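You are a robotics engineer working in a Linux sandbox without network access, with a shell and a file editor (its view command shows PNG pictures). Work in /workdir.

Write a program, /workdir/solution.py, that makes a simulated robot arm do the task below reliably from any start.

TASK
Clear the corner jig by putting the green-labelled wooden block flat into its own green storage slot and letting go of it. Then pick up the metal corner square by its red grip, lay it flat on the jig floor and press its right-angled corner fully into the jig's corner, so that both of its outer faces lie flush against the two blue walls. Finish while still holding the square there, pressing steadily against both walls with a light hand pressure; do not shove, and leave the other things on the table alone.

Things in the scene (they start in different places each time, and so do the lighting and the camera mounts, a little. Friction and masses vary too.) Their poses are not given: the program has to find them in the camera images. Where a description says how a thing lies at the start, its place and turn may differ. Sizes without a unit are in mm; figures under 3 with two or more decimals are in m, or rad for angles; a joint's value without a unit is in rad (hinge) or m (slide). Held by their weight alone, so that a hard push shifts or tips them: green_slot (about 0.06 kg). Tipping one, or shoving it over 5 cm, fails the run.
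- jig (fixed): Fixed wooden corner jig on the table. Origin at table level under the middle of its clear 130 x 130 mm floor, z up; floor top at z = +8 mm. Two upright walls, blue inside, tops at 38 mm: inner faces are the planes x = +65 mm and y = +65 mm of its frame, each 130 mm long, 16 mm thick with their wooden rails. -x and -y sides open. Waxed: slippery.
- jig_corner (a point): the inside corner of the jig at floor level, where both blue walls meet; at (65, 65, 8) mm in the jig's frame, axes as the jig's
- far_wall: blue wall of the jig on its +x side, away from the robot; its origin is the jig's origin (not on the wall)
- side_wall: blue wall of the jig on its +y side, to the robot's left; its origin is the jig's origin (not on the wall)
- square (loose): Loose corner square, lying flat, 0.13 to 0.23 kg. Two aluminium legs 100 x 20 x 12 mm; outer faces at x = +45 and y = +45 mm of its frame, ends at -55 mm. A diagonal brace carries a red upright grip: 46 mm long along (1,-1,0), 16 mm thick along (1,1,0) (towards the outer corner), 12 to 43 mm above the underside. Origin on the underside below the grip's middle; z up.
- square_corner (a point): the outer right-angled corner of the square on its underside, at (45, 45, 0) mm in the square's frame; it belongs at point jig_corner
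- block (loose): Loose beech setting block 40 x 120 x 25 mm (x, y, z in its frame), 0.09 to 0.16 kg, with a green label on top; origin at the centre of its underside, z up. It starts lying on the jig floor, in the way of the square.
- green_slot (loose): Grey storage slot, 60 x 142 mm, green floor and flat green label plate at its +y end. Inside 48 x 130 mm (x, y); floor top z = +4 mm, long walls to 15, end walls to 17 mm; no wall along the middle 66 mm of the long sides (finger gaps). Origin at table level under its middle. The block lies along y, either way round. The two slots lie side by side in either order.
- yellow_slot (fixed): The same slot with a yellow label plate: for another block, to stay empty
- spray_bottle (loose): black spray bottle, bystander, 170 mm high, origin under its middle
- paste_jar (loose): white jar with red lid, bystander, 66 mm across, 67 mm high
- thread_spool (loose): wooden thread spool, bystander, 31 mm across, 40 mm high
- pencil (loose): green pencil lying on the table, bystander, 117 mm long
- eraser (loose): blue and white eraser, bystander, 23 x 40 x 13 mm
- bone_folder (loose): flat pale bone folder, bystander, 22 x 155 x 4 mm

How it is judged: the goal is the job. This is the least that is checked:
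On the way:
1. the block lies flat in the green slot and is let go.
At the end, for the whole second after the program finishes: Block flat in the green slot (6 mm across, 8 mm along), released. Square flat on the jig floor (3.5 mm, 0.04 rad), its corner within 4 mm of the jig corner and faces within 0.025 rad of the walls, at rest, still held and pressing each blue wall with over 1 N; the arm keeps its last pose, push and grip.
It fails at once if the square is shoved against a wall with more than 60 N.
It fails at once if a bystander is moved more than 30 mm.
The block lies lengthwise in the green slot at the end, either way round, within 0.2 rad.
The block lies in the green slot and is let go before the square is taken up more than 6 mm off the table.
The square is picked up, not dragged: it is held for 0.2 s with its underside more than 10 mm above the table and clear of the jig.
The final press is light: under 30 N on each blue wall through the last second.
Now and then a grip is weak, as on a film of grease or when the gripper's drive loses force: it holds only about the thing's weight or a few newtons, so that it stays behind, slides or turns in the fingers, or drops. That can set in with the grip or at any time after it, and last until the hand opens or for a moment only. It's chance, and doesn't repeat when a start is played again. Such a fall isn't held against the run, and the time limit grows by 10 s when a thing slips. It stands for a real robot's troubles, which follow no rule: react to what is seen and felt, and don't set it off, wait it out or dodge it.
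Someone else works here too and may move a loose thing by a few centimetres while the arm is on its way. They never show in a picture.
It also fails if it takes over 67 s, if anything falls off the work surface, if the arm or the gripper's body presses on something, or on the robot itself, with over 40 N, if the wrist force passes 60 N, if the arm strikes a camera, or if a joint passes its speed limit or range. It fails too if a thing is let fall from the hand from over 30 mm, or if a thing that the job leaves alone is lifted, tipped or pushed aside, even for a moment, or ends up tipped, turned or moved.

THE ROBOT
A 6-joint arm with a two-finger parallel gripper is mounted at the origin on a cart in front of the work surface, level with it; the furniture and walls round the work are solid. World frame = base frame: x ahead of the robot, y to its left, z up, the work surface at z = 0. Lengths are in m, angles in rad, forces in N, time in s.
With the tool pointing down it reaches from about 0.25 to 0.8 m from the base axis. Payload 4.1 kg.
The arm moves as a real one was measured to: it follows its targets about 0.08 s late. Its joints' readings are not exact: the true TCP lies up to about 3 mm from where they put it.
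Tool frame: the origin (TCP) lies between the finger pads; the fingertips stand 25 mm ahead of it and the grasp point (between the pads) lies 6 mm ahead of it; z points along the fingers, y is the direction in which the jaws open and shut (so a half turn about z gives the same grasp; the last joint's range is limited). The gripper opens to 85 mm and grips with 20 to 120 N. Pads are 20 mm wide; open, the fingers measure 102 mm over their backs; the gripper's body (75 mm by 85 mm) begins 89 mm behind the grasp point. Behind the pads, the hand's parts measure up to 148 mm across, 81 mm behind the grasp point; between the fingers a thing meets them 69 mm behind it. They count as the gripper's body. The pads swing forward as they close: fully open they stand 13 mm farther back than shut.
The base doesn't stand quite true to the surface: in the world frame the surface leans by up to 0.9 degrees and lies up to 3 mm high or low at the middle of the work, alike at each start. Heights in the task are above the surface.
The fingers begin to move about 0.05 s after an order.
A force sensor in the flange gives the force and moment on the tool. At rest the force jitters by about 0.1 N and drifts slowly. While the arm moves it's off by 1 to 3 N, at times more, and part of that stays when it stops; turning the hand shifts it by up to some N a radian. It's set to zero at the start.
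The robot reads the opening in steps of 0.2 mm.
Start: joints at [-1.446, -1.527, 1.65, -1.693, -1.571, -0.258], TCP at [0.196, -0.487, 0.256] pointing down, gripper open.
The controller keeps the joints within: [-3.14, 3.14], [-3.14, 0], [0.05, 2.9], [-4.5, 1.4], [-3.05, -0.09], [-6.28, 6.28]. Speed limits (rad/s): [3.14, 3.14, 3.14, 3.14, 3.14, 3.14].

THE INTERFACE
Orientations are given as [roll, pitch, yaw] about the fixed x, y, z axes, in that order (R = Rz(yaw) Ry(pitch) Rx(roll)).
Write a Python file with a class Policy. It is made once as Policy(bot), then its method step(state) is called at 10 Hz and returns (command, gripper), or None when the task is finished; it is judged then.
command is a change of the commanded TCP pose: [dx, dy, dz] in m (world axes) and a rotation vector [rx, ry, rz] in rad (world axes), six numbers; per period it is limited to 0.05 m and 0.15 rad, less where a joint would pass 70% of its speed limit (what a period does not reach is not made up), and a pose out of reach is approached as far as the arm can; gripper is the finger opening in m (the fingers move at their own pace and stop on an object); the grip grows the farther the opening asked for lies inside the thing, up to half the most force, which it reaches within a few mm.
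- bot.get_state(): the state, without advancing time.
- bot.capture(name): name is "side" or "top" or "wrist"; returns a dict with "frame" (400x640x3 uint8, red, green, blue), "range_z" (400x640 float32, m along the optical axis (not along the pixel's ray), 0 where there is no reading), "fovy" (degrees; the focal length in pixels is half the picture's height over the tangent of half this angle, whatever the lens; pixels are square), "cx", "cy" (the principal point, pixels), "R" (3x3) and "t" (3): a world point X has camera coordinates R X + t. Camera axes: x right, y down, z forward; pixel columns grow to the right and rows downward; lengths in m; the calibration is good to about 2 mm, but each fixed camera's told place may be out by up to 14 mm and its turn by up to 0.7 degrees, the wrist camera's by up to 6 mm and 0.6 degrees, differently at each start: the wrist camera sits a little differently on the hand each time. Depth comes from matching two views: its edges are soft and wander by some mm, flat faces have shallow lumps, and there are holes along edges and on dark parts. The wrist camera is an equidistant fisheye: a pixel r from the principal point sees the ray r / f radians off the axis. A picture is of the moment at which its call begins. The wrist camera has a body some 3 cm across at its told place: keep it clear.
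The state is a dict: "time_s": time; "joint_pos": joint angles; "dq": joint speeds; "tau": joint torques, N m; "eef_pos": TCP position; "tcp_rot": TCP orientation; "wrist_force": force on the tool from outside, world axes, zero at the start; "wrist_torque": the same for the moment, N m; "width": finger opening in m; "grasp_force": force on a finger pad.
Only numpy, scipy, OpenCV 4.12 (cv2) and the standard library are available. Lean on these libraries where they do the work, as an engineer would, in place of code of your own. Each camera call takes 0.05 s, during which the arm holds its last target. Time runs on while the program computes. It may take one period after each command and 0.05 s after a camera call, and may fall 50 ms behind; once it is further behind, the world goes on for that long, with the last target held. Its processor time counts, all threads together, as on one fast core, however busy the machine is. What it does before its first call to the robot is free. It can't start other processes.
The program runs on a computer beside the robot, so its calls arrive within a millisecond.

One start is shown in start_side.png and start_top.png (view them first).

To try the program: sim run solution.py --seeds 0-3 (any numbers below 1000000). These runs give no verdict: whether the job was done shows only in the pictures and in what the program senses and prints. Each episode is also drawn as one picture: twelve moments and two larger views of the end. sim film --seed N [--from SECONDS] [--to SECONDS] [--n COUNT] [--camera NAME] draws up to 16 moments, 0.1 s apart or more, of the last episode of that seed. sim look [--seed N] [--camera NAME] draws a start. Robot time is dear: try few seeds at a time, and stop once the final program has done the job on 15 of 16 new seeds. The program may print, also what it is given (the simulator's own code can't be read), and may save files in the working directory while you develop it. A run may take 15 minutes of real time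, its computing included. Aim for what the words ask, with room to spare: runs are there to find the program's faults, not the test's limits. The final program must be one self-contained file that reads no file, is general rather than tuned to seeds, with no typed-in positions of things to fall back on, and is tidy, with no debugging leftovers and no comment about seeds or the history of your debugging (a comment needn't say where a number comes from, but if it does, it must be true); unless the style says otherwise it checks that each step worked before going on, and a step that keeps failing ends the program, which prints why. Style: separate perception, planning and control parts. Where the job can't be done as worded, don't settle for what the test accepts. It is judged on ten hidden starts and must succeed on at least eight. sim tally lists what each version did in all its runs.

View /workdir/start_side.png

View /workdir/start_top.png

```bash
cd /workdir; ls -la; sim --help; sim run --help; sim look --help; sim film --help; nproc; python3 -V
```

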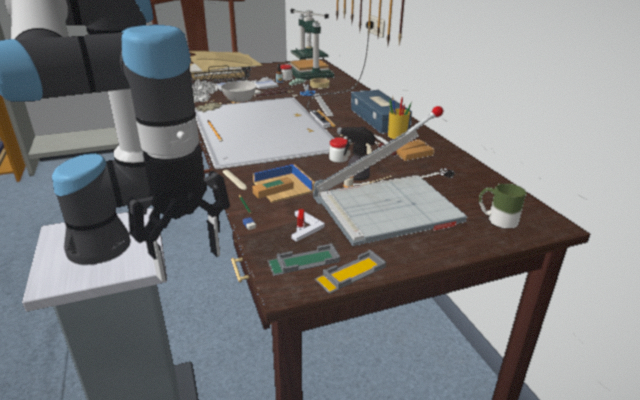

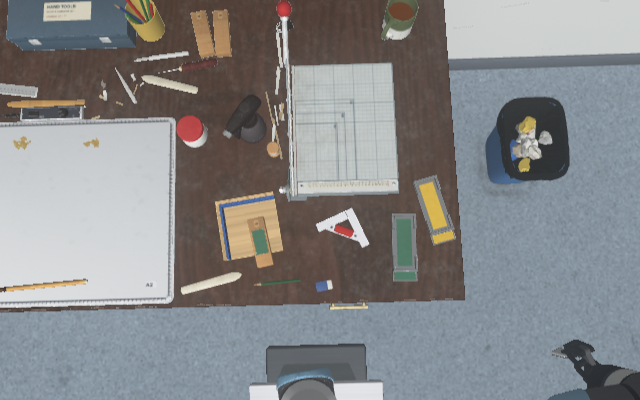

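```text
total 708
drwxr-xr-x  3 agent agent   4096 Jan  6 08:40 .
drwxr-xr-x 23 root  root    4096 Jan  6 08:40 ..
drwxr-xr-x  2 agent agent   4096 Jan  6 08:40 pics
-rw-r--r--  1 agent agent 398044 Jan  1  1970 start_side.png
-rw-r--r--  1 agent agent 310898 Jan  1  1970 start_top.png
usage: sim [-h] {run,look,film,tally} ...

positional arguments:
  {run,look,film,tally}

options:
  -h, --help            show this help message and exit
usage: sim run [-h] [--seeds SEEDS] [--film] program

positional arguments:
  program

options:
  -h, --help     show this help message and exit
  --seeds SEEDS
  --film
usage: sim look [-h] [--seed SEED] [--camera CAMERA]

options:
  -h, --help       show this help message and exit
  --seed SEED
  --camera CAMERA
usage: sim film [-h] [--seed SEED] [--from START] [--to STOP] [--n N]
                [--camera CAMERA]

options:
  -h, --help       show this help message and exit
  --seed SEED
  --from START
  --to STOP
  --n N
  --camera CAMERA
4
Python 3.13.15
```

```bash
cd /workdir; for s in 1 2 3 4 5 6; do sim look --seed $s --camera top; done; sim look --seed 1 --camera wrist; ls pics; python3 -c "import numpy,scipy,cv2;print(numpy.__version__,scipy.__version__,cv2.__version__)"; python3 -c "import matplotlib"; sim tally
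```

```text
picture: /workdir/pics/look_1.png
picture: /workdir/pics/look_2.png
picture: /workdir/pics/look_3.png
picture: /workdir/pics/look_4.png
picture: /workdir/pics/look_5.png
picture: /workdir/pics/look_6.png
picture: /workdir/pics/look_7.png
look_1.png
look_2.png
look_3.png
look_4.png
look_5.png
look_6.png
look_7.png
2.3.5 1.16.1 4.12.0
no runs yet
Traceback (most recent call last):
  File "<string>", line 1, in <module>
    import matplotlib
ModuleNotFoundError: No module named 'matplotlib'
```

```bash
cd /workdir; python3 -c "
import cv2,numpy as np
im=[cv2.imread(f'pics/look_{i}.png') for i in range(1,8)]
print([i.shape for i in im])
cv2.imwrite('m.png',np.vstack([np.hstack(im[0:2]),np.hstack(im[2:4]),np.hstack(im[4:6])]))"
```

View /workdir/m.png

View /workdir/pics/look_7.png

```text
[(400, 640, 3), (400, 640, 3), (400, 640, 3), (400, 640, 3), (400, 640, 3), (400, 640, 3), (400, 640, 3)]
```

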